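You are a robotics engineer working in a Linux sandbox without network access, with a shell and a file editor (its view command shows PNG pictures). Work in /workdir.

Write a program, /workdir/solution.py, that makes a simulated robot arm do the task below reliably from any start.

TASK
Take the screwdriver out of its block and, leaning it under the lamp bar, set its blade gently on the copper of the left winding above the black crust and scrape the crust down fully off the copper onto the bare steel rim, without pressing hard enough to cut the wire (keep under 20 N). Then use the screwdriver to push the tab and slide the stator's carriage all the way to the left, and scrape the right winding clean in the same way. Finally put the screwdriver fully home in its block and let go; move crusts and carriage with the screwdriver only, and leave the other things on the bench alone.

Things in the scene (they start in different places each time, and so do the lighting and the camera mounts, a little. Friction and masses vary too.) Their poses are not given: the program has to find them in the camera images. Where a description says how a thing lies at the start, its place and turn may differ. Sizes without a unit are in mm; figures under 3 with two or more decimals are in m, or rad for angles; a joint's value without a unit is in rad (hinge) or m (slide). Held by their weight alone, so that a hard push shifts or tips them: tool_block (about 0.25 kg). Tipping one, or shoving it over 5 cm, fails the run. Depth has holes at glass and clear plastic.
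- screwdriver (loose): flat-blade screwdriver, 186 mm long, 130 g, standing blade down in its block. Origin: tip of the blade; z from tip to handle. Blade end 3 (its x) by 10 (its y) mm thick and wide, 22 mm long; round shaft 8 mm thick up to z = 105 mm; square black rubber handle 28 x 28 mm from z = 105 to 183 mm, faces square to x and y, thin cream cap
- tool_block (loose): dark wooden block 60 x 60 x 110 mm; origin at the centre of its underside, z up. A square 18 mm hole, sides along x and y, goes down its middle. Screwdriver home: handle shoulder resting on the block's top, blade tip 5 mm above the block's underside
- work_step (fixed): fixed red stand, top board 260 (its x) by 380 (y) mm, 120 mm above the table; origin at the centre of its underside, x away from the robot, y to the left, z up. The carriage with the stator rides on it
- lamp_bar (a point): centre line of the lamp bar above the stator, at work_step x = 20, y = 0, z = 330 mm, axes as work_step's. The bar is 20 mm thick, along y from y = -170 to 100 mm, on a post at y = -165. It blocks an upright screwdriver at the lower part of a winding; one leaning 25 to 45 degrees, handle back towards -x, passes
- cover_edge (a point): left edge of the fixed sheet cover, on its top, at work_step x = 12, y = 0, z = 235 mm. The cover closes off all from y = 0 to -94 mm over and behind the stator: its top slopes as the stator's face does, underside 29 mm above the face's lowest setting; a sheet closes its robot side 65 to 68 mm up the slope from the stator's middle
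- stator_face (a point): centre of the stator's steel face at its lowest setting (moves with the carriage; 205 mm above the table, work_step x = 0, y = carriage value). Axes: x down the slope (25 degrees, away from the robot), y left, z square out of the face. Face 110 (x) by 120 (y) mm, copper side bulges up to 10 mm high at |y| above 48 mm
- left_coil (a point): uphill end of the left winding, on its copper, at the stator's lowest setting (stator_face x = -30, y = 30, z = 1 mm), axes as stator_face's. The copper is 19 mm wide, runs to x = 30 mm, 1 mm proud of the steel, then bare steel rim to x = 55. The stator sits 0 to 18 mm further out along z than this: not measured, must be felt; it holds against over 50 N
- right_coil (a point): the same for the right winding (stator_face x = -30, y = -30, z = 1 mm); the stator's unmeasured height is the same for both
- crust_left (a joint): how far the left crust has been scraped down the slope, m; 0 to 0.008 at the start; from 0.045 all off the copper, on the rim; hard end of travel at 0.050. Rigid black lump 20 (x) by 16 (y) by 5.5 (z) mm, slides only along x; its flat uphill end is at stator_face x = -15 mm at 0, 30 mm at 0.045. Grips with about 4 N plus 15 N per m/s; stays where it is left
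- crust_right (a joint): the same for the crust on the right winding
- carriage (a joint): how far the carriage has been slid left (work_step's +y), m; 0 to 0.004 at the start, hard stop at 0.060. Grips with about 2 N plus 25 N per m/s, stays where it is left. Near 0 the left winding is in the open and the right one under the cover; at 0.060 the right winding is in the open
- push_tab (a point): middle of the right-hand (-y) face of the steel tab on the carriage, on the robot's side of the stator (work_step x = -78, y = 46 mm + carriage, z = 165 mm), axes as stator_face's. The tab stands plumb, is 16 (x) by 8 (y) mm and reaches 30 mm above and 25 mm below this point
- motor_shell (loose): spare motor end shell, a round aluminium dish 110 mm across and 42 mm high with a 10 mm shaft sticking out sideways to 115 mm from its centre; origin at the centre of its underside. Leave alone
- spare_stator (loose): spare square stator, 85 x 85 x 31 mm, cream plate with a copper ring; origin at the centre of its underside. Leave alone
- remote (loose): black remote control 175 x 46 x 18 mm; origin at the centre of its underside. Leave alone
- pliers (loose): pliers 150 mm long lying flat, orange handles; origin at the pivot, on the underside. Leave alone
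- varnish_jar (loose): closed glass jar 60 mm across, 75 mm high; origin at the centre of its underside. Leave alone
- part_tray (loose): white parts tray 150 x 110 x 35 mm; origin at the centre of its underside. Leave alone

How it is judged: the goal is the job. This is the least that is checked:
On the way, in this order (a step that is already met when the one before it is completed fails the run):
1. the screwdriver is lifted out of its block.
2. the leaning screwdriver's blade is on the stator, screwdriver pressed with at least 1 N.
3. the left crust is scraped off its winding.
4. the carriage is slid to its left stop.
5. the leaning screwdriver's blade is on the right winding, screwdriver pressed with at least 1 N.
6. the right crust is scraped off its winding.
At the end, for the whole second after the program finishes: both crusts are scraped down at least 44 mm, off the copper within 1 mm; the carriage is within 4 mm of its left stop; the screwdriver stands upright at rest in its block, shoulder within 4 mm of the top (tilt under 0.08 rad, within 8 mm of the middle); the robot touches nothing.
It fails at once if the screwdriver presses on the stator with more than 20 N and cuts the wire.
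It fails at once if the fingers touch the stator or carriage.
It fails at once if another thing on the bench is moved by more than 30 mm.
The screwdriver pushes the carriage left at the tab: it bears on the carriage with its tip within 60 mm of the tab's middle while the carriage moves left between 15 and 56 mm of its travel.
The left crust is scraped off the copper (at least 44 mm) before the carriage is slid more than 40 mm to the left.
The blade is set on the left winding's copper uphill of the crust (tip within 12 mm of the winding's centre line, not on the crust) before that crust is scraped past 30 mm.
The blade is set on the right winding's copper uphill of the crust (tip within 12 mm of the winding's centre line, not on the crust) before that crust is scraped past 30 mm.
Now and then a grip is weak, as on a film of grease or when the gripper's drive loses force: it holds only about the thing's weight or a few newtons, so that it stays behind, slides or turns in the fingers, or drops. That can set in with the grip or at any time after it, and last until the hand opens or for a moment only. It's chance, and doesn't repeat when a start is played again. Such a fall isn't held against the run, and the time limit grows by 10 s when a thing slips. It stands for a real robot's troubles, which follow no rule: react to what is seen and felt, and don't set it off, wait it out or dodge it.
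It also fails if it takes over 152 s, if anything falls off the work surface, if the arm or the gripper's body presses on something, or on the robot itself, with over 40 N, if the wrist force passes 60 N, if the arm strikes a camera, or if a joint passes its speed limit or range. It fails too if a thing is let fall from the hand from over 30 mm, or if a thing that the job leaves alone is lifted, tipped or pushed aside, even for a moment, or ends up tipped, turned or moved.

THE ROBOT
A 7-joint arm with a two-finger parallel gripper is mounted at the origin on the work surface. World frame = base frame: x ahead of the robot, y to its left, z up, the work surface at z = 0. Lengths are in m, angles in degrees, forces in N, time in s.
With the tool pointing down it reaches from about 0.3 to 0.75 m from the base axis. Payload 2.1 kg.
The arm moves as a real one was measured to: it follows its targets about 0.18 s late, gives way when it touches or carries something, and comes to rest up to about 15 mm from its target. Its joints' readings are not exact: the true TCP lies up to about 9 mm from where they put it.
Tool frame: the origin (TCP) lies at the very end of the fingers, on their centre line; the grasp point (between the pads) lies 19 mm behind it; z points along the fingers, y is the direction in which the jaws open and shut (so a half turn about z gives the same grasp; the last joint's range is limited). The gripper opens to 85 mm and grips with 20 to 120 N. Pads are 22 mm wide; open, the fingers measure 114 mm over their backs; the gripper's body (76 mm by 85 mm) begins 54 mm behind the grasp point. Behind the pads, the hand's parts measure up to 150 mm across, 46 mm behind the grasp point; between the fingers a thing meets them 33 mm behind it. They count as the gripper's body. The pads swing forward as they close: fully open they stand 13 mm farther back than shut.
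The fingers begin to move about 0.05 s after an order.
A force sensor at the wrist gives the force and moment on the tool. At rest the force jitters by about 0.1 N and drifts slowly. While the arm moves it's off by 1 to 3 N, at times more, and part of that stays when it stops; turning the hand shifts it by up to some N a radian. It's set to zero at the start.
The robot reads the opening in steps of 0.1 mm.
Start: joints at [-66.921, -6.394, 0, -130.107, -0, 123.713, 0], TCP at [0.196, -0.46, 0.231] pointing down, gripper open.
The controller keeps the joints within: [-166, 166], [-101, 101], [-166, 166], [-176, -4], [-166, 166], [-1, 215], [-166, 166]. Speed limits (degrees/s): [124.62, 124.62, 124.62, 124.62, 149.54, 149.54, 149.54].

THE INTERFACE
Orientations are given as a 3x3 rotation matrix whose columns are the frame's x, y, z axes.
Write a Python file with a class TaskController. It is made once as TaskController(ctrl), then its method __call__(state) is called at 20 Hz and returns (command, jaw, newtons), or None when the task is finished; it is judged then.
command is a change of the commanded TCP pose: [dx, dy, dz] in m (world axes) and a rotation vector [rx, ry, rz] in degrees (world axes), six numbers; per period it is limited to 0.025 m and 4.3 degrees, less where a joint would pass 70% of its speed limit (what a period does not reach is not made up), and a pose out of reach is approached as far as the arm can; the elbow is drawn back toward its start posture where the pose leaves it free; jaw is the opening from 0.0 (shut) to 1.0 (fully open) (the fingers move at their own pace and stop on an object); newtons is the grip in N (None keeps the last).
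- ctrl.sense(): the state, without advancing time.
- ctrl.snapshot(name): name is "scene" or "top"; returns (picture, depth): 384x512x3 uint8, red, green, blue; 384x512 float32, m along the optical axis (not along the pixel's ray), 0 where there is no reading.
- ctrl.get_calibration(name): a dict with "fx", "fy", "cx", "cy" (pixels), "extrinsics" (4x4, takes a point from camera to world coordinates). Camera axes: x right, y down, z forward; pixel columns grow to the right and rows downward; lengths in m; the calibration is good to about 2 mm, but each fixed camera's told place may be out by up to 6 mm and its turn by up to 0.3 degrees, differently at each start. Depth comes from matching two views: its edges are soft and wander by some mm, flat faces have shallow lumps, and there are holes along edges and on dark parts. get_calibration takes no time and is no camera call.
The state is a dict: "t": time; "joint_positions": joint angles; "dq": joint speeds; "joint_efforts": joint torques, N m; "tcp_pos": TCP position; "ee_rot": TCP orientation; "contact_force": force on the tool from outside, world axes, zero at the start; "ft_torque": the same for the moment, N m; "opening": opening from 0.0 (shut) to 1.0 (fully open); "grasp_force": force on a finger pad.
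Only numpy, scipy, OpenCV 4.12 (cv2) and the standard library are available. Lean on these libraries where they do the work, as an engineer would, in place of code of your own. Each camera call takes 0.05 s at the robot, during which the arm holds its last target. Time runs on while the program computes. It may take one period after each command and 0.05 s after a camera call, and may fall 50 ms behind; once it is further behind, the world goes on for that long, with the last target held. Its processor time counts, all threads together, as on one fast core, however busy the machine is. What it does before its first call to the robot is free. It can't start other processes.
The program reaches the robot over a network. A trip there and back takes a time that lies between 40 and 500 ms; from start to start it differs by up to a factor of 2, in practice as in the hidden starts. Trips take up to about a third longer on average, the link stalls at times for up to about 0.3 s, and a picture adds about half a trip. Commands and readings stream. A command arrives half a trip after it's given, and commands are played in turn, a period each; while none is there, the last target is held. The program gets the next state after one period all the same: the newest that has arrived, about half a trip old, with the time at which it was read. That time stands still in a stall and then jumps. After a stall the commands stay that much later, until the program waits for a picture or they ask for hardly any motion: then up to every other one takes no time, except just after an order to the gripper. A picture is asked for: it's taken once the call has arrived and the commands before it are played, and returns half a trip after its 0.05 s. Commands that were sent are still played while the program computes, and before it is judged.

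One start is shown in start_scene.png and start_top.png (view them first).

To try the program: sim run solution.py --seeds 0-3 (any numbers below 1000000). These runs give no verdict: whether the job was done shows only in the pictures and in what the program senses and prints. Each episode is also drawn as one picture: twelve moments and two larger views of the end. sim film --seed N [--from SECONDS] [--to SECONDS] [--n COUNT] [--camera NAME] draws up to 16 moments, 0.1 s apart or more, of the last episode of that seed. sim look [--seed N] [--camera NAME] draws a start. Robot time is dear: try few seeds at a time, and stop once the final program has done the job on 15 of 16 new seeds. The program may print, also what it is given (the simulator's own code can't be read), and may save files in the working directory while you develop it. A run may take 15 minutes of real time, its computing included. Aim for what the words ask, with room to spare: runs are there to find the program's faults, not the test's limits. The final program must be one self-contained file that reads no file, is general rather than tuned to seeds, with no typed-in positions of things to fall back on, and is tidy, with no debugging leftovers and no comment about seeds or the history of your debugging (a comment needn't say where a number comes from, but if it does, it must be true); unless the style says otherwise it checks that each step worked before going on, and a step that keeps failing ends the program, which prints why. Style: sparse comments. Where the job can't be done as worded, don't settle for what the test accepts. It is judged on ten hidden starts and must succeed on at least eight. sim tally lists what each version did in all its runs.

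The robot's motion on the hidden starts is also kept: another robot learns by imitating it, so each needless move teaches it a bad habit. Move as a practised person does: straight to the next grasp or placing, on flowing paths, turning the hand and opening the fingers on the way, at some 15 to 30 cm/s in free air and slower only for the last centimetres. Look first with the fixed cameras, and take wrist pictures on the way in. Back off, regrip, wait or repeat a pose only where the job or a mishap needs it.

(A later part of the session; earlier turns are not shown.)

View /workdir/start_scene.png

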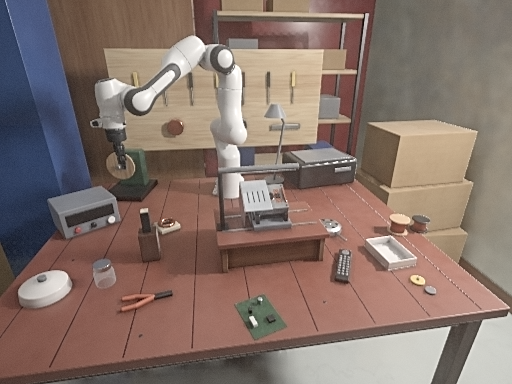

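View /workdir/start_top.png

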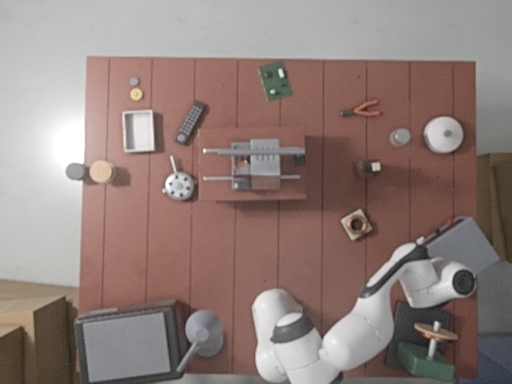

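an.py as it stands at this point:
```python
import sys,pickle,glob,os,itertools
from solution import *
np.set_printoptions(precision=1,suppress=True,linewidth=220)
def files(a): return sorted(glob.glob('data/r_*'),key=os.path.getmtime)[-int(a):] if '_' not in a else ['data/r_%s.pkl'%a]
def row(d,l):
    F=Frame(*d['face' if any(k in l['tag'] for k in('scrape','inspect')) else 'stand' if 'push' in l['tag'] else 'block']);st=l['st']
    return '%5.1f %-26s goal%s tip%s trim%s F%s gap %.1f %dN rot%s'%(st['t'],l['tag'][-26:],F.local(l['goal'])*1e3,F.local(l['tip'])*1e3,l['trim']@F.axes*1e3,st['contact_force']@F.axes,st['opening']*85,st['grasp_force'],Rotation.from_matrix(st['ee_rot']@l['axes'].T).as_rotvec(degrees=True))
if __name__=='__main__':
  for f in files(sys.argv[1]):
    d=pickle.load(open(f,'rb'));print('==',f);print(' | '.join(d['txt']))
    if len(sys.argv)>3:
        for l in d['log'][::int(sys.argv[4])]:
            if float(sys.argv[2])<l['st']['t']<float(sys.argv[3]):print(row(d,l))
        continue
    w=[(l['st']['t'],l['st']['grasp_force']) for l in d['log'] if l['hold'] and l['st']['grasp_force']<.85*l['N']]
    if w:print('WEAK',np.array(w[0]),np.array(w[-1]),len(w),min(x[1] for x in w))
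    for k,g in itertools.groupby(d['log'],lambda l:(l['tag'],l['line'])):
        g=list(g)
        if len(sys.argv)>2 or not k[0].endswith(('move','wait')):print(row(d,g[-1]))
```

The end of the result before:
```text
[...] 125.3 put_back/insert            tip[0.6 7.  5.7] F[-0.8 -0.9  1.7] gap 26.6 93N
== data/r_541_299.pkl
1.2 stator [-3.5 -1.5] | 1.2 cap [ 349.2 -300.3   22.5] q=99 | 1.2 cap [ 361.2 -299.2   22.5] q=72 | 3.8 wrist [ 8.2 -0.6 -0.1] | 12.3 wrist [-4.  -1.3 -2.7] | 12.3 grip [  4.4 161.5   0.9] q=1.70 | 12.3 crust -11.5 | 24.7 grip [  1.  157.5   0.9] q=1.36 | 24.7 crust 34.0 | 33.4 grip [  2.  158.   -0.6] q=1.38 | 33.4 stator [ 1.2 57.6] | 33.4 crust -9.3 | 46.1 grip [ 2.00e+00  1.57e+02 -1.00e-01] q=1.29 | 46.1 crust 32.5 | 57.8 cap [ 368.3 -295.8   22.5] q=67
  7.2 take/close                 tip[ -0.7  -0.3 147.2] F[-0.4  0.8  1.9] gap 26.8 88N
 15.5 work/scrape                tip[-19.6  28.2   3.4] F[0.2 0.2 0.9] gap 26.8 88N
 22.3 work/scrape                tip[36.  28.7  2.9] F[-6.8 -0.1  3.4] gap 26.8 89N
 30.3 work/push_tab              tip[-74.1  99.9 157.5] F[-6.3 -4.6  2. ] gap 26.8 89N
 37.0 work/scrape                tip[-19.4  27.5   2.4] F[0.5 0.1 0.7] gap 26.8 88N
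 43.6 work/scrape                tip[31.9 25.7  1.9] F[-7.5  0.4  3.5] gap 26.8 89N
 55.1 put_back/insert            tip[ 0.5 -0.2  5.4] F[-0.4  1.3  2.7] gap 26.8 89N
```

```bash
cd /workdir; python3 an.py 541_299 25.5 32.5 4|cut -c1-150; python3 an.py 600_445 9.3 10.4 1|cut -c1-150; python3 an.py 600_445 54.8 68 12|cut -c1-150;python3 an.py 600_445 116 127 10|cut -c1-150; python3 - <<'E'
from an import *
for f in files('16'):
    d=pickle.load(open(f,'rb'));S=Frame(*d['stand']);L=[l for l in d['log'] if 'push' in l['tag']]
    F=np.array([l['st']['contact_force']@S.axes for l in L]);i=F[:,0].argmin();print(f,F[i],S.local(L[i]['tip'])*1e3,((S.local(d['face'][0])-FACE)@SLOPE)*1e3)
E
sim film --seed 107 --from 27 --to 31.5 --n 4 --camera top
```

```text
== data/r_541_299.pkl
1.2 stator [-3.5 -1.5] | 1.2 cap [ 349.2 -300.3   22.5] q=99 | 1.2 cap [ 361.2 -299.2   22.5] q=72 | 3.8 wrist [ 8.2 -0.6 -0.1] | 12.3 wrist [-4.  -1.
 25.6 work/push_tab/move         goal[-90.1  26.5 255.5] tip[-17.9  37.1 252.5] trim[-2.  -3.3  4.2] F[ 1.1 -0.1 -0.9] gap 26.8 88N rot[  1.3 -12.5   
 25.8 work/push_tab/move         goal[-85.4  26.5 224.6] tip[-39.5  35.8 254.7] trim[-0.1 -3.4  5.3] F[-0.5  0.9 -2.3] gap 26.8 88N rot[  1.2 -10.5   
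 26.0 work/push_tab/move         goal[-78.3  26.5 194. ] tip[-68.8  33.2 266.8] trim[-0.1 -3.4  5.3] F[-1.   0.7  0.1] gap 26.8 88N rot[ 1.  -6.8  1.2
 26.2 work/push_tab/move         goal[-71.   26.5 169.1] tip[-88.5  31.3 265.6] trim[-0.1 -3.4  5.3] F[-0.7  1.2  1. ] gap 26.8 88N rot[ 0.7 -3.9  1.1
 26.4 work/push_tab/move         goal[-68.1  26.5 160.4] tip[-92.5  30.5 249.2] trim[-0.1 -3.4  5.3] F[ 0.3 -0.   0.5] gap 26.8 88N rot[ 0.6 -1.8  1.1
 26.6 work/push_tab/wait         goal[-68.   26.5 160. ] tip[-85.3  28.8 211. ] trim[-0.1 -3.4  5.3] F[ 0.7  1.2 -0.1] gap 26.8 88N rot[0.5 0.3 0.8]
 26.9 work/push_tab/wait         goal[-68.   26.5 160. ] tip[-76.9  26.5 178.1] trim[-0.1 -3.4  5.3] F[ 0.8 -0.7 -1.5] gap 26.8 88N rot[0.4 1.  0.5]
 27.0 work/push_tab              goal[-68.   33.5 160. ] tip[-76.5  25.9 163.5] trim[-0.1 -3.4  5.3] F[-0.3 -0.2 -1.9] gap 26.8 88N rot[0.3 1.6 0.5]
 27.2 work/push_tab              goal[-68.   40.5 160. ] tip[-75.7  25.7 160.9] trim[ 2.  -3.4  5.8] F[-0.9 -0.1 -1.2] gap 26.8 88N rot[0.3 1.6 0.4]
 27.4 work/push_tab              goal[-68.   47.5 160. ] tip[-75.7  25.7 160.9] trim[ 3.9 -3.4  6.2] F[-1.  -0.1 -1.2] gap 26.8 88N rot[0.3 1.6 0.4]
 27.6 work/push_tab              goal[-68.   54.5 160. ] tip[-75.6  26.7 160.9] trim[ 5.4 -3.4  5.5] F[-0.7 -0.3 -0.9] gap 26.8 88N rot[0.2 1.6 0.6]
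 27.8 work/push_tab              goal[-68.   61.5 160. ] tip[-75.5  30.5 160.8] trim[ 6.2 -3.4  5.1] F[-1.9 -0.3 -1.1] gap 26.8 88N rot[-0.1  1.6  0.7
 28.0 work/push_tab              goal[-68.   68.5 160. ] tip[-75.3  34.8 160.7] trim[ 6.6 -3.4  4.9] F[-2.1 -0.6 -1.8] gap 26.8 88N rot[-0.3  1.6  0.7
 28.2 work/push_tab              goal[-68.   75.5 160. ] tip[-75.2  41.3 160.2] trim[ 7.5 -3.4  5.1] F[-2.4 -2.6 -0.8] gap 26.8 88N rot[-0.5  1.7  0.6
 28.4 work/push_tab              goal[-68.   82.5 160. ] tip[-75.1  45.5 159.8] trim[ 8.6 -3.4  5.5] F[-2.5 -2.7 -0.1] gap 26.8 88N rot[-0.6  1.8  0.5
 28.6 work/push_tab              goal[-68.   89.5 160. ] tip[-74.9  51.3 159.2] trim[ 9.8 -3.4  5.9] F[-3.  -3.  -0.8] gap 26.8 88N rot[-0.7  1.8  0.4
 28.8 work/push_tab              goal[-68.   96.5 160. ] tip[-74.9  56.1 158.9] trim[10.9 -3.4  6. ] F[-2.8 -2.9 -0.9] gap 26.8 88N rot[-0.7  1.8  0.4
 29.0 work/push_tab              goal[-68.  103.5 160. ] tip[-74.7  63.7 158.4] trim[11.8 -3.4  6.2] F[-2.6 -2.3 -1. ] gap 26.8 88N rot[-0.8  1.8  0.4
 29.2 work/push_tab              goal[-68.  110.5 160. ] tip[-74.6  71.4 158.1] trim[12.5 -3.4  6.4] F[-3.3 -2.9 -0.5] gap 26.8 88N rot[-0.8  1.8  0.4
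 29.4 work/push_tab              goal[-68.  116.3 160. ] tip[-74.5  77.1 157.9] trim[13.3 -3.4  6.8] F[-3.4 -3.4 -0.1] gap 26.8 88N rot[-0.7  1.8  0.4
 29.6 work/push_tab              goal[-68.  118.7 160. ] tip[-74.5  84.6 157.7] trim[14.2 -3.4  7.2] F[-3.8 -3.2  0.8] gap 26.8 88N rot[-0.7  1.8  0.4
 29.8 work/push_tab              goal[-68.  121.1 160. ] tip[-74.5  91.7 157.6] trim[15.2 -3.4  7.7] F[-3.8 -2.6  1.4] gap 26.8 88N rot[-0.7  1.7  0.3
 30.0 work/push_tab              goal[-68.  123.5 160. ] tip[-74.4  99.1 157.6] trim[16.2 -3.4  8. ] F[-3.5 -2.7  0.9] gap 26.8 89N rot[-0.6  1.8  0.3
 30.2 work/push_tab              goal[-68.  125.9 160. ] tip[-74.1  99.9 157.5] trim[17.1 -3.4  8.3] F[-5.7 -4.4  1.6] gap 26.8 89N rot[-0.8  1.8  0.2
 30.4 work/push_tab/move         goal[-68.1 126.8 160.1] tip[-74.  100.  157.5] trim[17.8 -3.4  8.6] F[-6.4 -5.1  2.2] gap 26.8 89N rot[-1.   1.8  0.1
 30.6 work/push_tab/move         goal[-70.3 118.1 162.1] tip[-73.7 100.2 157.6] trim[18.5 -3.4  8.9] F[-7.4 -5.7  2.7] gap 26.8 89N rot[-1.2  1.8  0. 
 30.8 work/push_tab/move         goal[-76.1  98.4 176.8] tip[-73.7 100.4 157.6] trim[19.2 -3.4  9.3] F[-7.9 -6.2  2.5] gap 26.8 89N rot[-1.4  2.1 -0. 
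 31.0 work/push_tab/move         goal[-81.5  84.6 203.9] tip[-73.6 100.5 157.6] trim[20.1 -3.4  9.7] F[-7.9 -6.7  2.7] gap 26.8 89N rot[-1.7  2.8 -0.1
 31.2 work/push_tab/move         goal[-85.5  77.8 234. ] tip[-73.7  99.9 157.6] trim[20.7 -3.4 11.1] F[-7.4 -4.4  1.8] gap 26.8 89N rot[-1.8  3.7 -0.2
 31.4 work/push_tab/move         goal[-87.   72.7 264.5] tip[-74.1  97.6 158.5] trim[20.5 -3.4 12.8] F[-4.5  1.2 -2.9] gap 26.8 89N rot[-1.2  5.1 -0.7
 31.6 work/push_tab/move         goal[-73.9  60.  284.7] tip[-76.7  90.  169.5] trim[20.5 -3.4 12.8] F[-5.1 -1.  -3.8] gap 26.8 89N rot[-0.6  9.2 -1.4
 31.8 work/push_tab/move         goal[-50.7  45.8 278.1] tip[-67.7  83.5 199.2] trim[20.5 -3.4 12.8] F[-0.3  0.  -1.3] gap 26.8 88N rot[-0.4 11.7 -1.4
 32.0 work/push_tab/move         goal[-30.8  35.1 264.3] tip[-63.4  78.8 245.8] trim[20.5 -3.4 12.8] F[-0.1 -0.1 -0. ] gap 26.8 88N rot[-0.3 12.8 -1.2
 32.2 work/push_tab/move         goal[-21.7  30.4 256.8] tip[-58.8  72.4 279.9] trim[20.5 -3.4 12.8] F[1.2 0.6 0.4] gap 26.8 88N rot[-0.1 11.9 -1. ]
 32.4 work/inspect/look/wait     goal[-37.  30.  30.] tip[-70.7  56.   55.8] trim[13.2 -3.4 20.2] F[ 0.1 -1.   0. ] gap 26.8 88N rot[ 0.3  8.4 -1.1]
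== data/r_600_445.pkl
1.3 stator [ 1.8 -2. ] | 1.3 cap [470.  455.1   7.5] q=105 | 1.3 cap [474.5 445.3   7.5] q=82 | 7.1 wrist [-6.4 -7.9  0.1] | 15.3 wrist [2.5 3.2 1.8] 
  9.3 take/close                 goal[  0.   0. 146.] tip[ -0.5   0.2 145.4] trim[1.2 4.6 2.9] F[-0.1  0.1 -0. ] gap 63.7 0N rot[-0.9 -0.2 -1. ]
  9.4 take/close                 goal[  0.   0. 146.] tip[ -0.5   0.2 145.2] trim[1.2 4.6 3. ] F[ 0.2  0.2 -0.2] gap 60.2 0N rot[-0.9 -0.2 -1. ]
  9.4 take/close                 goal[  0.   0. 146.] tip[ -0.5   0.3 145. ] trim[1.3 4.6 3.1] F[-0.1  0.  -0.5] gap 53.1 0N rot[-0.9 -0.2 -1. ]
  9.5 take/close                 goal[  0.   0. 146.] tip[ -0.5   0.3 144.7] trim[1.3 4.6 3.2] F[ 0.1 -0.1 -0.3] gap 45.7 0N rot[-0.9 -0.2 -1.1]
  9.5 take/close                 goal[  0.   0. 146.] tip[ -0.5   0.3 144.5] trim[1.3 4.6 3.3] F[-0.  -0.3 -0.1] gap 38.1 0N rot[-0.9 -0.2 -1.1]
  9.6 take/close                 goal[  0.   0. 146.] tip[ -0.5   0.3 144.3] trim[1.3 4.6 3.5] F[-0.1 -0.1 -0.4] gap 31.9 0N rot[-0.9 -0.2 -1.1]
  9.6 take/close                 goal[  0.   0. 146.] tip[ -0.1   0.5 144.7] trim[1.3 4.6 3.5] F[-0.6 -0.2 -0.4] gap 26.8 88N rot[-0.9 -0.2 -1.1]
  9.7 take/close                 goal[  0.   0. 146.] tip[  0.    0.7 145.1] trim[1.3 4.5 3.6] F[-0.   0.  -0.8] gap 26.6 87N rot[-0.9 -0.2 -1.1]
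  9.7 take/close                 goal[  0.   0. 146.] tip[ -0.    0.6 144.9] trim[1.2 4.4 3.6] F[-0.1  0.3 -1.7] gap 26.6 87N rot[-0.9 -0.2 -1.1]
  9.8 take/close                 goal[  0.   0. 146.] tip[ -0.    0.4 144.6] trim[1.2 4.4 3.7] F[-0.3  0.2  1.1] gap 26.6 88N rot[-0.9 -0.2 -1.1]
  9.8 work/move                  goal[0.  1.7 6.4] tip[ 0.4 -0.   5. ] trim[1.2 4.6 7.2] F[-0.2 -0.1  0.7] gap 26.6 89N rot[-0.9 -0.2 -1.1]
  9.8 work/move                  goal[0.  1.7 6.6] tip[0.4 0.  5. ] trim[1.1 4.8 6.9] F[-0.4  0.1  1.5] gap 26.6 89N rot[-0.9 -0.2 -1.1]
  9.9 work/move                  goal[0.  1.6 7. ] tip[0.4 0.  4.9] trim[1.1 5.  6.6] F[ 0.1 -0.1  0. ] gap 27.1 52N rot[-0.9 -0.2 -1.1]
  9.9 work/move                  goal[0.  1.6 7.9] tip[0.4 0.  4.9] trim[1.  5.2 6.3] F[-0.3 -0.1  0.8] gap 27.3 42N rot[-0.9 -0.2 -1.1]
 10.0 work/move                  goal[0.  1.6 9.3] tip[0.4 0.  4.9] trim[1.  5.3 6.1] F[-0.2 -0.   0.7] gap 27.3 41N rot[-0.8 -0.2 -1.1]
 10.1 work/move                  goal[ 0.   1.5 11.4] tip[0.4 0.  4.9] trim[1.  5.4 5.9] F[-0.1 -0.   0.6] gap 27.3 40N rot[-0.8 -0.2 -1.1]
 10.1 work/move                  goal[-0.   1.4 14.1] tip[0.4 0.  4.9] trim[1.  5.5 5.8] F[-0.1 -0.1  0.4] gap 27.3 40N rot[-0.8 -0.2 -1.1]
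 10.1 work/move                  goal[ 0.   1.3 17.4] tip[0.4 0.  4.9] trim[1.  5.6 5.7] F[-0.2 -0.   0.6] gap 27.3 40N rot[-0.7 -0.2 -1.1]
 10.2 work/move                  goal[ 0.   1.2 21.2] tip[0.4 0.  4.9] trim[1.  5.7 5.6] F[-0.3  0.1  0.3] gap 27.3 40N rot[-0.7 -0.2 -1.1]
 10.2 work/move                  goal[-0.   1.1 25.4] tip[0.4 0.  4.9] trim[1.  5.7 5.5] F[-0.3  0.   0.3] gap 27.3 40N rot[-0.6 -0.2 -1.1]
 10.3 work/move                  goal[ 0.   1.  29.9] tip[0.4 0.  4.9] trim[1.  5.8 5.4] F[-0.1  0.   0.3] gap 27.3 40N rot[-0.5 -0.1 -1.1]
 10.4 work/move                  goal[ 0.   0.9 34.5] tip[ 0.4 -0.   4.9] trim[1.  5.8 5.4] F[-0.1  0.1  0.2] gap 27.3 40N rot[-0.5 -0.1 -1.1]
== data/r_600_445.pkl
1.3 stator [ 1.8 -2. ] | 1.3 cap [470.  455.1   7.5] q=105 | 1.3 cap [474.5 445.3   7.5] q=82 | 7.1 wrist [-6.4 -7.9  0.1] | 15.3 wrist [2.5 3.2 1.8] 
 54.9 take/close                 goal[ -0.  -0. 146.] tip[ -0.9   0.1 146.7] trim[ 1.4 -2.2  3.3] F[ 0.2  0.2 -0.8] gap 63.7 0N rot[1.1 0.5 0.1]
 55.5 work/move                  goal[ 0.  -2.   4.6] tip[-1.  -0.2  4.9] trim[ 1.7 -2.6  5.5] F[-0.   0.3 -1.5] gap 27.6 18N rot[1.  0.5 0.1]
 56.0 work/move                  goal[ 0.  -0.8 46.2] tip[-1.2 -0.3  4.9] trim[ 2.4 -3.6  3.6] F[ 0.1  0.2 -1.7] gap 27.6 18N rot[0.3 0.4 0.1]
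 56.6 work/move                  goal[  0.   -0.1 115.6] tip[ 0.4 -1.2 13.5] trim[ 2.5 -3.9  4.5] F[ 0.8  0.1 -1.8] gap 27.6 18N rot[-0.1  0.3 -0. ]
 57.3 work/move                  goal[ -5.5  -9.8 209.2] tip[ 2.2 -2.2 89.2] trim[ 2.5 -3.9  4.5] F[-0.1  0.2 -1.5] gap 27.6 18N rot[ 0.1  0.5 -0.2]
 57.8 work/move                  goal[ -52.2 -112.4  265.5] tip[  0.7  -3.8 169.1] trim[ 2.5 -3.9  4.5] F[-0.2  1.5 -3.2] gap 27.6 18N rot[-0.8  6.9 -
 58.4 work/move                  goal[ -65.5 -269.1  284.4] tip[-16.8 -42.1 257.6] trim[ 2.5 -3.9  4.5] F[ 1.1  2.5 -1.3] gap 27.6 18N rot[-1.1 11.6 -
 59.0 work/move                  goal[ -41.  -423.3  296.2] tip[ -54.1 -207.3  286.6] trim[ 2.5 -3.9  4.5] F[ 0.   1.7 -1.4] gap 27.6 18N rot[-2.2 13.
 59.6 work/move                  goal[  46.2 -429.8  249. ] tip[ -53.1 -378.6  297.2] trim[ 2.5 -3.9  4.5] F[-0.7 -0.  -3.2] gap 27.6 18N rot[-2.  15.
 61.2 work/push_tab/move         goal[-18.5  37.  252. ] tip[-17.   29.4 248.6] trim[ 2.4 -4.   4.5] F[ 0.2  0.3 -1.7] gap 27.6 18N rot[-0.4  1.1 -0.9
 61.8 work/push_tab/move         goal[-77.4  75.3 276.4] tip[-17.   29.6 248.9] trim[ 2.8 -0.3  5.6] F[ 0.2  0.1 -1.7] gap 27.6 18N rot[ 1.5 -8.6 -0.7
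 62.4 work/push_tab/move         goal[-78.4  85.5 194.3] tip[-47.7  53.5 259.3] trim[ 3.3 -0.1  5.6] F[ 1.1 -0.9 -1.6] gap 27.6 18N rot[ 0.9 -9.3  0.8
 62.9 work/push_tab/wait         goal[-68.   85.5 160. ] tip[-89.3  83.  243.7] trim[ 3.3 -0.1  5.6] F[-0.8  1.2 -1.7] gap 27.6 18N rot[-0.8 -1.2  1.1
 63.5 work/push_tab              goal[-68.   99.5 160. ] tip[-69.2  81.6 161.8] trim[ 3.4 -0.1  5.6] F[ 0.3  0.4 -2.4] gap 27.6 18N rot[-1.1  1.1  0.2
 64.2 work/push_tab              goal[-68. 109. 160.] tip[-68.   89.9 162.1] trim[ 3.4 -0.1  4.5] F[ 0.2  1.2 -2. ] gap 27.6 18N rot[-1.1  1.   0.6]
 64.8 work/push_tab              goal[-68.  115.6 160. ] tip[-67.9 102.6 162.5] trim[ 3.3 -0.1  3.5] F[ 0.2  0.3 -1.7] gap 27.6 18N rot[-1.2  0.9  1.2
 65.4 work/push_tab              goal[-68.  122.8 160. ] tip[-68.  108.  161.9] trim[ 3.3 -0.1  2.9] F[ 0.4 -0.2 -1.5] gap 27.6 18N rot[-1.2  0.9  1.1
 66.0 work/push_tab              goal[-68. 130. 160.] tip[-68.2 114.7 161.5] trim[ 3.4 -0.1  2.3] F[ 0.4 -0.3 -1.6] gap 27.6 18N rot[-1.2  0.9  1.1]
 66.5 work/push_tab/move         goal[-77.6 109.3 183.2] tip[-68.3 120.1 161.3] trim[ 3.5 -0.1  1.8] F[ 0.4 -0.1 -2. ] gap 27.6 18N rot[-1.3  1.3  1. 
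 67.2 work/push_tab/move         goal[-84.8 102.1 273.6] tip[-68.2 120.8 161.1] trim[ 2.5 -0.1  2.4] F[ 0.1  0.2 -2.4] gap 27.6 18N rot[-1.9  4.6  0.6
 67.8 work/push_tab/move         goal[-22.5 102.1 252.1] tip[-79.8 100.6 234. ] trim[ 2.5 -0.1  2.4] F[ 0.6 -0.6 -2.7] gap 27.6 18N rot[-2.6 13.5 -1.3
== data/r_600_445.pkl
1.3 stator [ 1.8 -2. ] | 1.3 cap [470.  455.1   7.5] q=105 | 1.3 cap [474.5 445.3   7.5] q=82 | 7.1 wrist [-6.4 -7.9  0.1] | 15.3 wrist [2.5 3.2 1.8] 
116.5 put_back/insert            goal[ -0.   -0.  114.1] tip[ -0.2  -4.2 132.9] trim[ 0.6 -0.9  5. ] F[ 0.6  0.3 -1.7] gap 26.6 93N rot[-0.4  0.7  0.6
117.0 put_back/insert            goal[ -0.   -0.  103.1] tip[  2.9  -7.4 125.7] trim[-1.7  1.9  5. ] F[ 0.6  0.3 -1.6] gap 26.6 93N rot[-0.9  0.1  0.5
117.6 put_back/insert            goal[-0.  -0.  92.1] tip[  1.8  -6.  114.7] trim[-1.8  4.   5. ] F[ 0.2 -0.5 -1.2] gap 26.6 93N rot[-1.  -0.1  0.4]
118.0 put_back/insert/move       goal[-0.   0.  83.5] tip[  1.2  -3.3 108.6] trim[-1.5  4.4  5. ] F[-0.2 -0.7  2.7] gap 26.6 93N rot[-1.  -0.3  0.4]
118.5 put_back/insert/move       goal[ -0.    1.1 113.1] tip[  1.7  -2.5 107.8] trim[-2.9  5.3  5. ] F[-1.1 -1.2  7.4] gap 26.6 94N rot[-1.  -0.4  0.2
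119.1 put_back/insert/wait       goal[ -0.   6. 128.] tip[ 0.1 -0.7 89.7] trim[-3.   5.4  4.9] F[ 0.5  0.  -2.6] gap 26.6 93N rot[-1.  -0.1  0. ]
119.5 put_back/insert            goal[ -0.    6.  122.5] tip[  1.3   3.2 118.5] trim[-3.3  5.   4.9] F[-0.1 -0.7 -0.8] gap 26.6 93N rot[-0.5 -0.8  0. 
120.0 put_back/insert            goal[ -0.    6.  111.5] tip[  0.4   5.4 126.6] trim[-3.6  5.   5.7] F[ 0.2  0.1 -1.6] gap 26.6 93N rot[-0.5 -0.8  0.1
120.6 put_back/insert            goal[ -0.    6.  100.5] tip[ -0.7   4.6 122.4] trim[-3.2  5.9  5.7] F[ 0.1  0.5 -1.7] gap 26.6 93N rot[-0.7 -0.5 -0. 
121.0 put_back/insert            goal[-0.   6.  89.5] tip[ -1.8   4.6 113.5] trim[-2.2  6.4  5.7] F[ 0.3 -0.6 -1.3] gap 26.6 93N rot[-1.1 -0.2 -0.1]
121.5 put_back/insert            goal[-0.   6.  78.5] tip[ -0.9   5.7 102.7] trim[-2.3  6.1  5.7] F[-0.2  0.3 -1.3] gap 26.6 93N rot[-1.1 -0.1 -0.1]
122.0 put_back/insert            goal[-0.   6.  62.9] tip[-0.1  6.  91.1] trim[-2.4  6.2  5.7] F[-0.4 -0.3 -1.7] gap 26.6 93N rot[-1.1 -0.1 -0.2]
122.6 put_back/insert            goal[-0.   6.  28.4] tip[-0.4  6.  79.8] trim[-2.1  6.3  5.7] F[-0.1 -0.1 -1.7] gap 26.6 93N rot[-1.1 -0.1 -0.2]
123.0 put_back/insert            goal[-0.   6.   9.9] tip[-0.5  5.5 57.5] trim[-2.   6.2  5.7] F[-0.4 -0.3 -0.7] gap 26.6 93N rot[-1.1 -0.1 -0.3]
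123.5 put_back/insert            goal[-0.   6.   4.4] tip[-0.6  4.4 23.8] trim[-1.9  6.6  5.7] F[-0.6 -0.8 -1.6] gap 26.6 93N rot[-1.2  0.  -0.4]
124.0 put_back/insert            goal[-0.   6.  -0.6] tip[-0.4  4.5 13.6] trim[-1.7  7.4  5.7] F[ 0.1 -0.8 -1.6] gap 26.6 93N rot[-1.2 -0.  -0.3]
124.5 put_back/insert            goal[-0.   6.  -5.6] tip[-0.2  5.   9.5] trim[-1.7  7.5  5.7] F[ 0.  -0.7 -1.8] gap 26.6 93N rot[-1.2 -0.  -0.3]
125.0 put_back/insert            goal[ -0.    6.  -10.6] tip[0.3 6.3 5.8] trim[-1.8  7.3  5.7] F[-0.3 -0.8  0. ] gap 26.6 93N rot[-1.1 -0.1 -0.3]
125.6 put_back/release/move      goal[ -0.    6.  -10.5] tip[0.9 7.6 5.7] trim[-2.2  6.6  5.7] F[-0.8 -0.9  3. ] gap 26.6 93N rot[-0.9 -0.2 -0.3]
126.0 put_back/release/until     goal[-0.   6.   5.7] tip[1.5 8.3 5.6] trim[-2.8  5.6  5.7] F[-1.6 -1.5  6.4] gap 26.6 94N rot[-0.8 -0.3 -0.3]
126.5 withdraw/move              goal[ -0.    6.1 187.4] tip[  1.   11.3 140.7] trim[-2.7  3.3  4.5] F[ 0.4 -0.1 -1.2] gap 63.7 0N rot[-0.7 -0.3 -0.4]
127.0 withdraw/move              goal[ -0.    4.8 249.9] tip[  3.2  12.  148.4] trim[-4.7  0.8  3.7] F[ 0.1  0.  -0.7] gap 63.7 0N rot[-0.3 -0.8 -0.4]
data/r_596_260.pkl [-3.   0.5 -3.4] [-71.9  95.4 172.3] [-0.5 -0.  12.8]
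data/r_649_290.pkl [-3.1 -2.4 -1.6] [-69.8 103.5 158.6] [-0.8 -0.   2.8]
data/r_483_348.pkl [-2.1 -0.2 -1.2] [-72.5  86.3 221.5] [1.8 0.  5.7]
data/r_535_292.pkl [-2.1 -0.1 -3.1] [-65.4 102.3 174.6] [ 4.  -0.   5.7]
data/r_481_316.pkl [-1.9  0.3 -3.3] [-72.  101.  173.8] [ 0.8  0.  13.9]
data/r_614_336.pkl [-1.8  0.5 -0.5] [-90.4  31.9 265.4] [ 3.7 -0.  18. ]
data/r_638_304.pkl [-1.9 -0.5 -2.1] [-69.6  70.2 282.5] [ 2.5 -0.  13.2]
data/r_521_404.pkl [-4.5 -7.6 -0.3] [-67.9 103.1 158.2] [ 1.3 -0.   2.2]
data/r_521_316.pkl [-2.  -0.  -4.5] [-71.4  96.8 170.9] [ 0.5  0.  10. ]
data/r_606_461.pkl [-3.7  0.7 -4.6] [-72.   98.1 172. ] [-0.5 -0.   2.2]
data/r_608_365.pkl [-2.7  0.2 -0.1] [-73.5  66.7 278.8] [ 0.3 -0.  15.5]
data/r_602_347.pkl [-3.8 -0.2 -5.4] [-72.3 100.  168. ] [-0.8 -0.   9.8]
data/r_550_305.pkl [-4.8 -0.1 -4.9] [-70.   99.  164.3] [-0.7  0.  15.4]
data/r_528_375.pkl [-3.1 -4.8  0.1] [-70.5 102.4 157.6] [ 0.3 -0.   3.4]
data/r_600_445.pkl [-3.1 -2.5 -0.8] [-68.6  96.8 160.5] [1.7 0.  1.5]
data/r_541_299.pkl [-8.3 -6.8  2.8] [-73.7 100.5 157.6] [-3.5  0.   7.5]
picture: /workdir/pics/part_0_107.png
```

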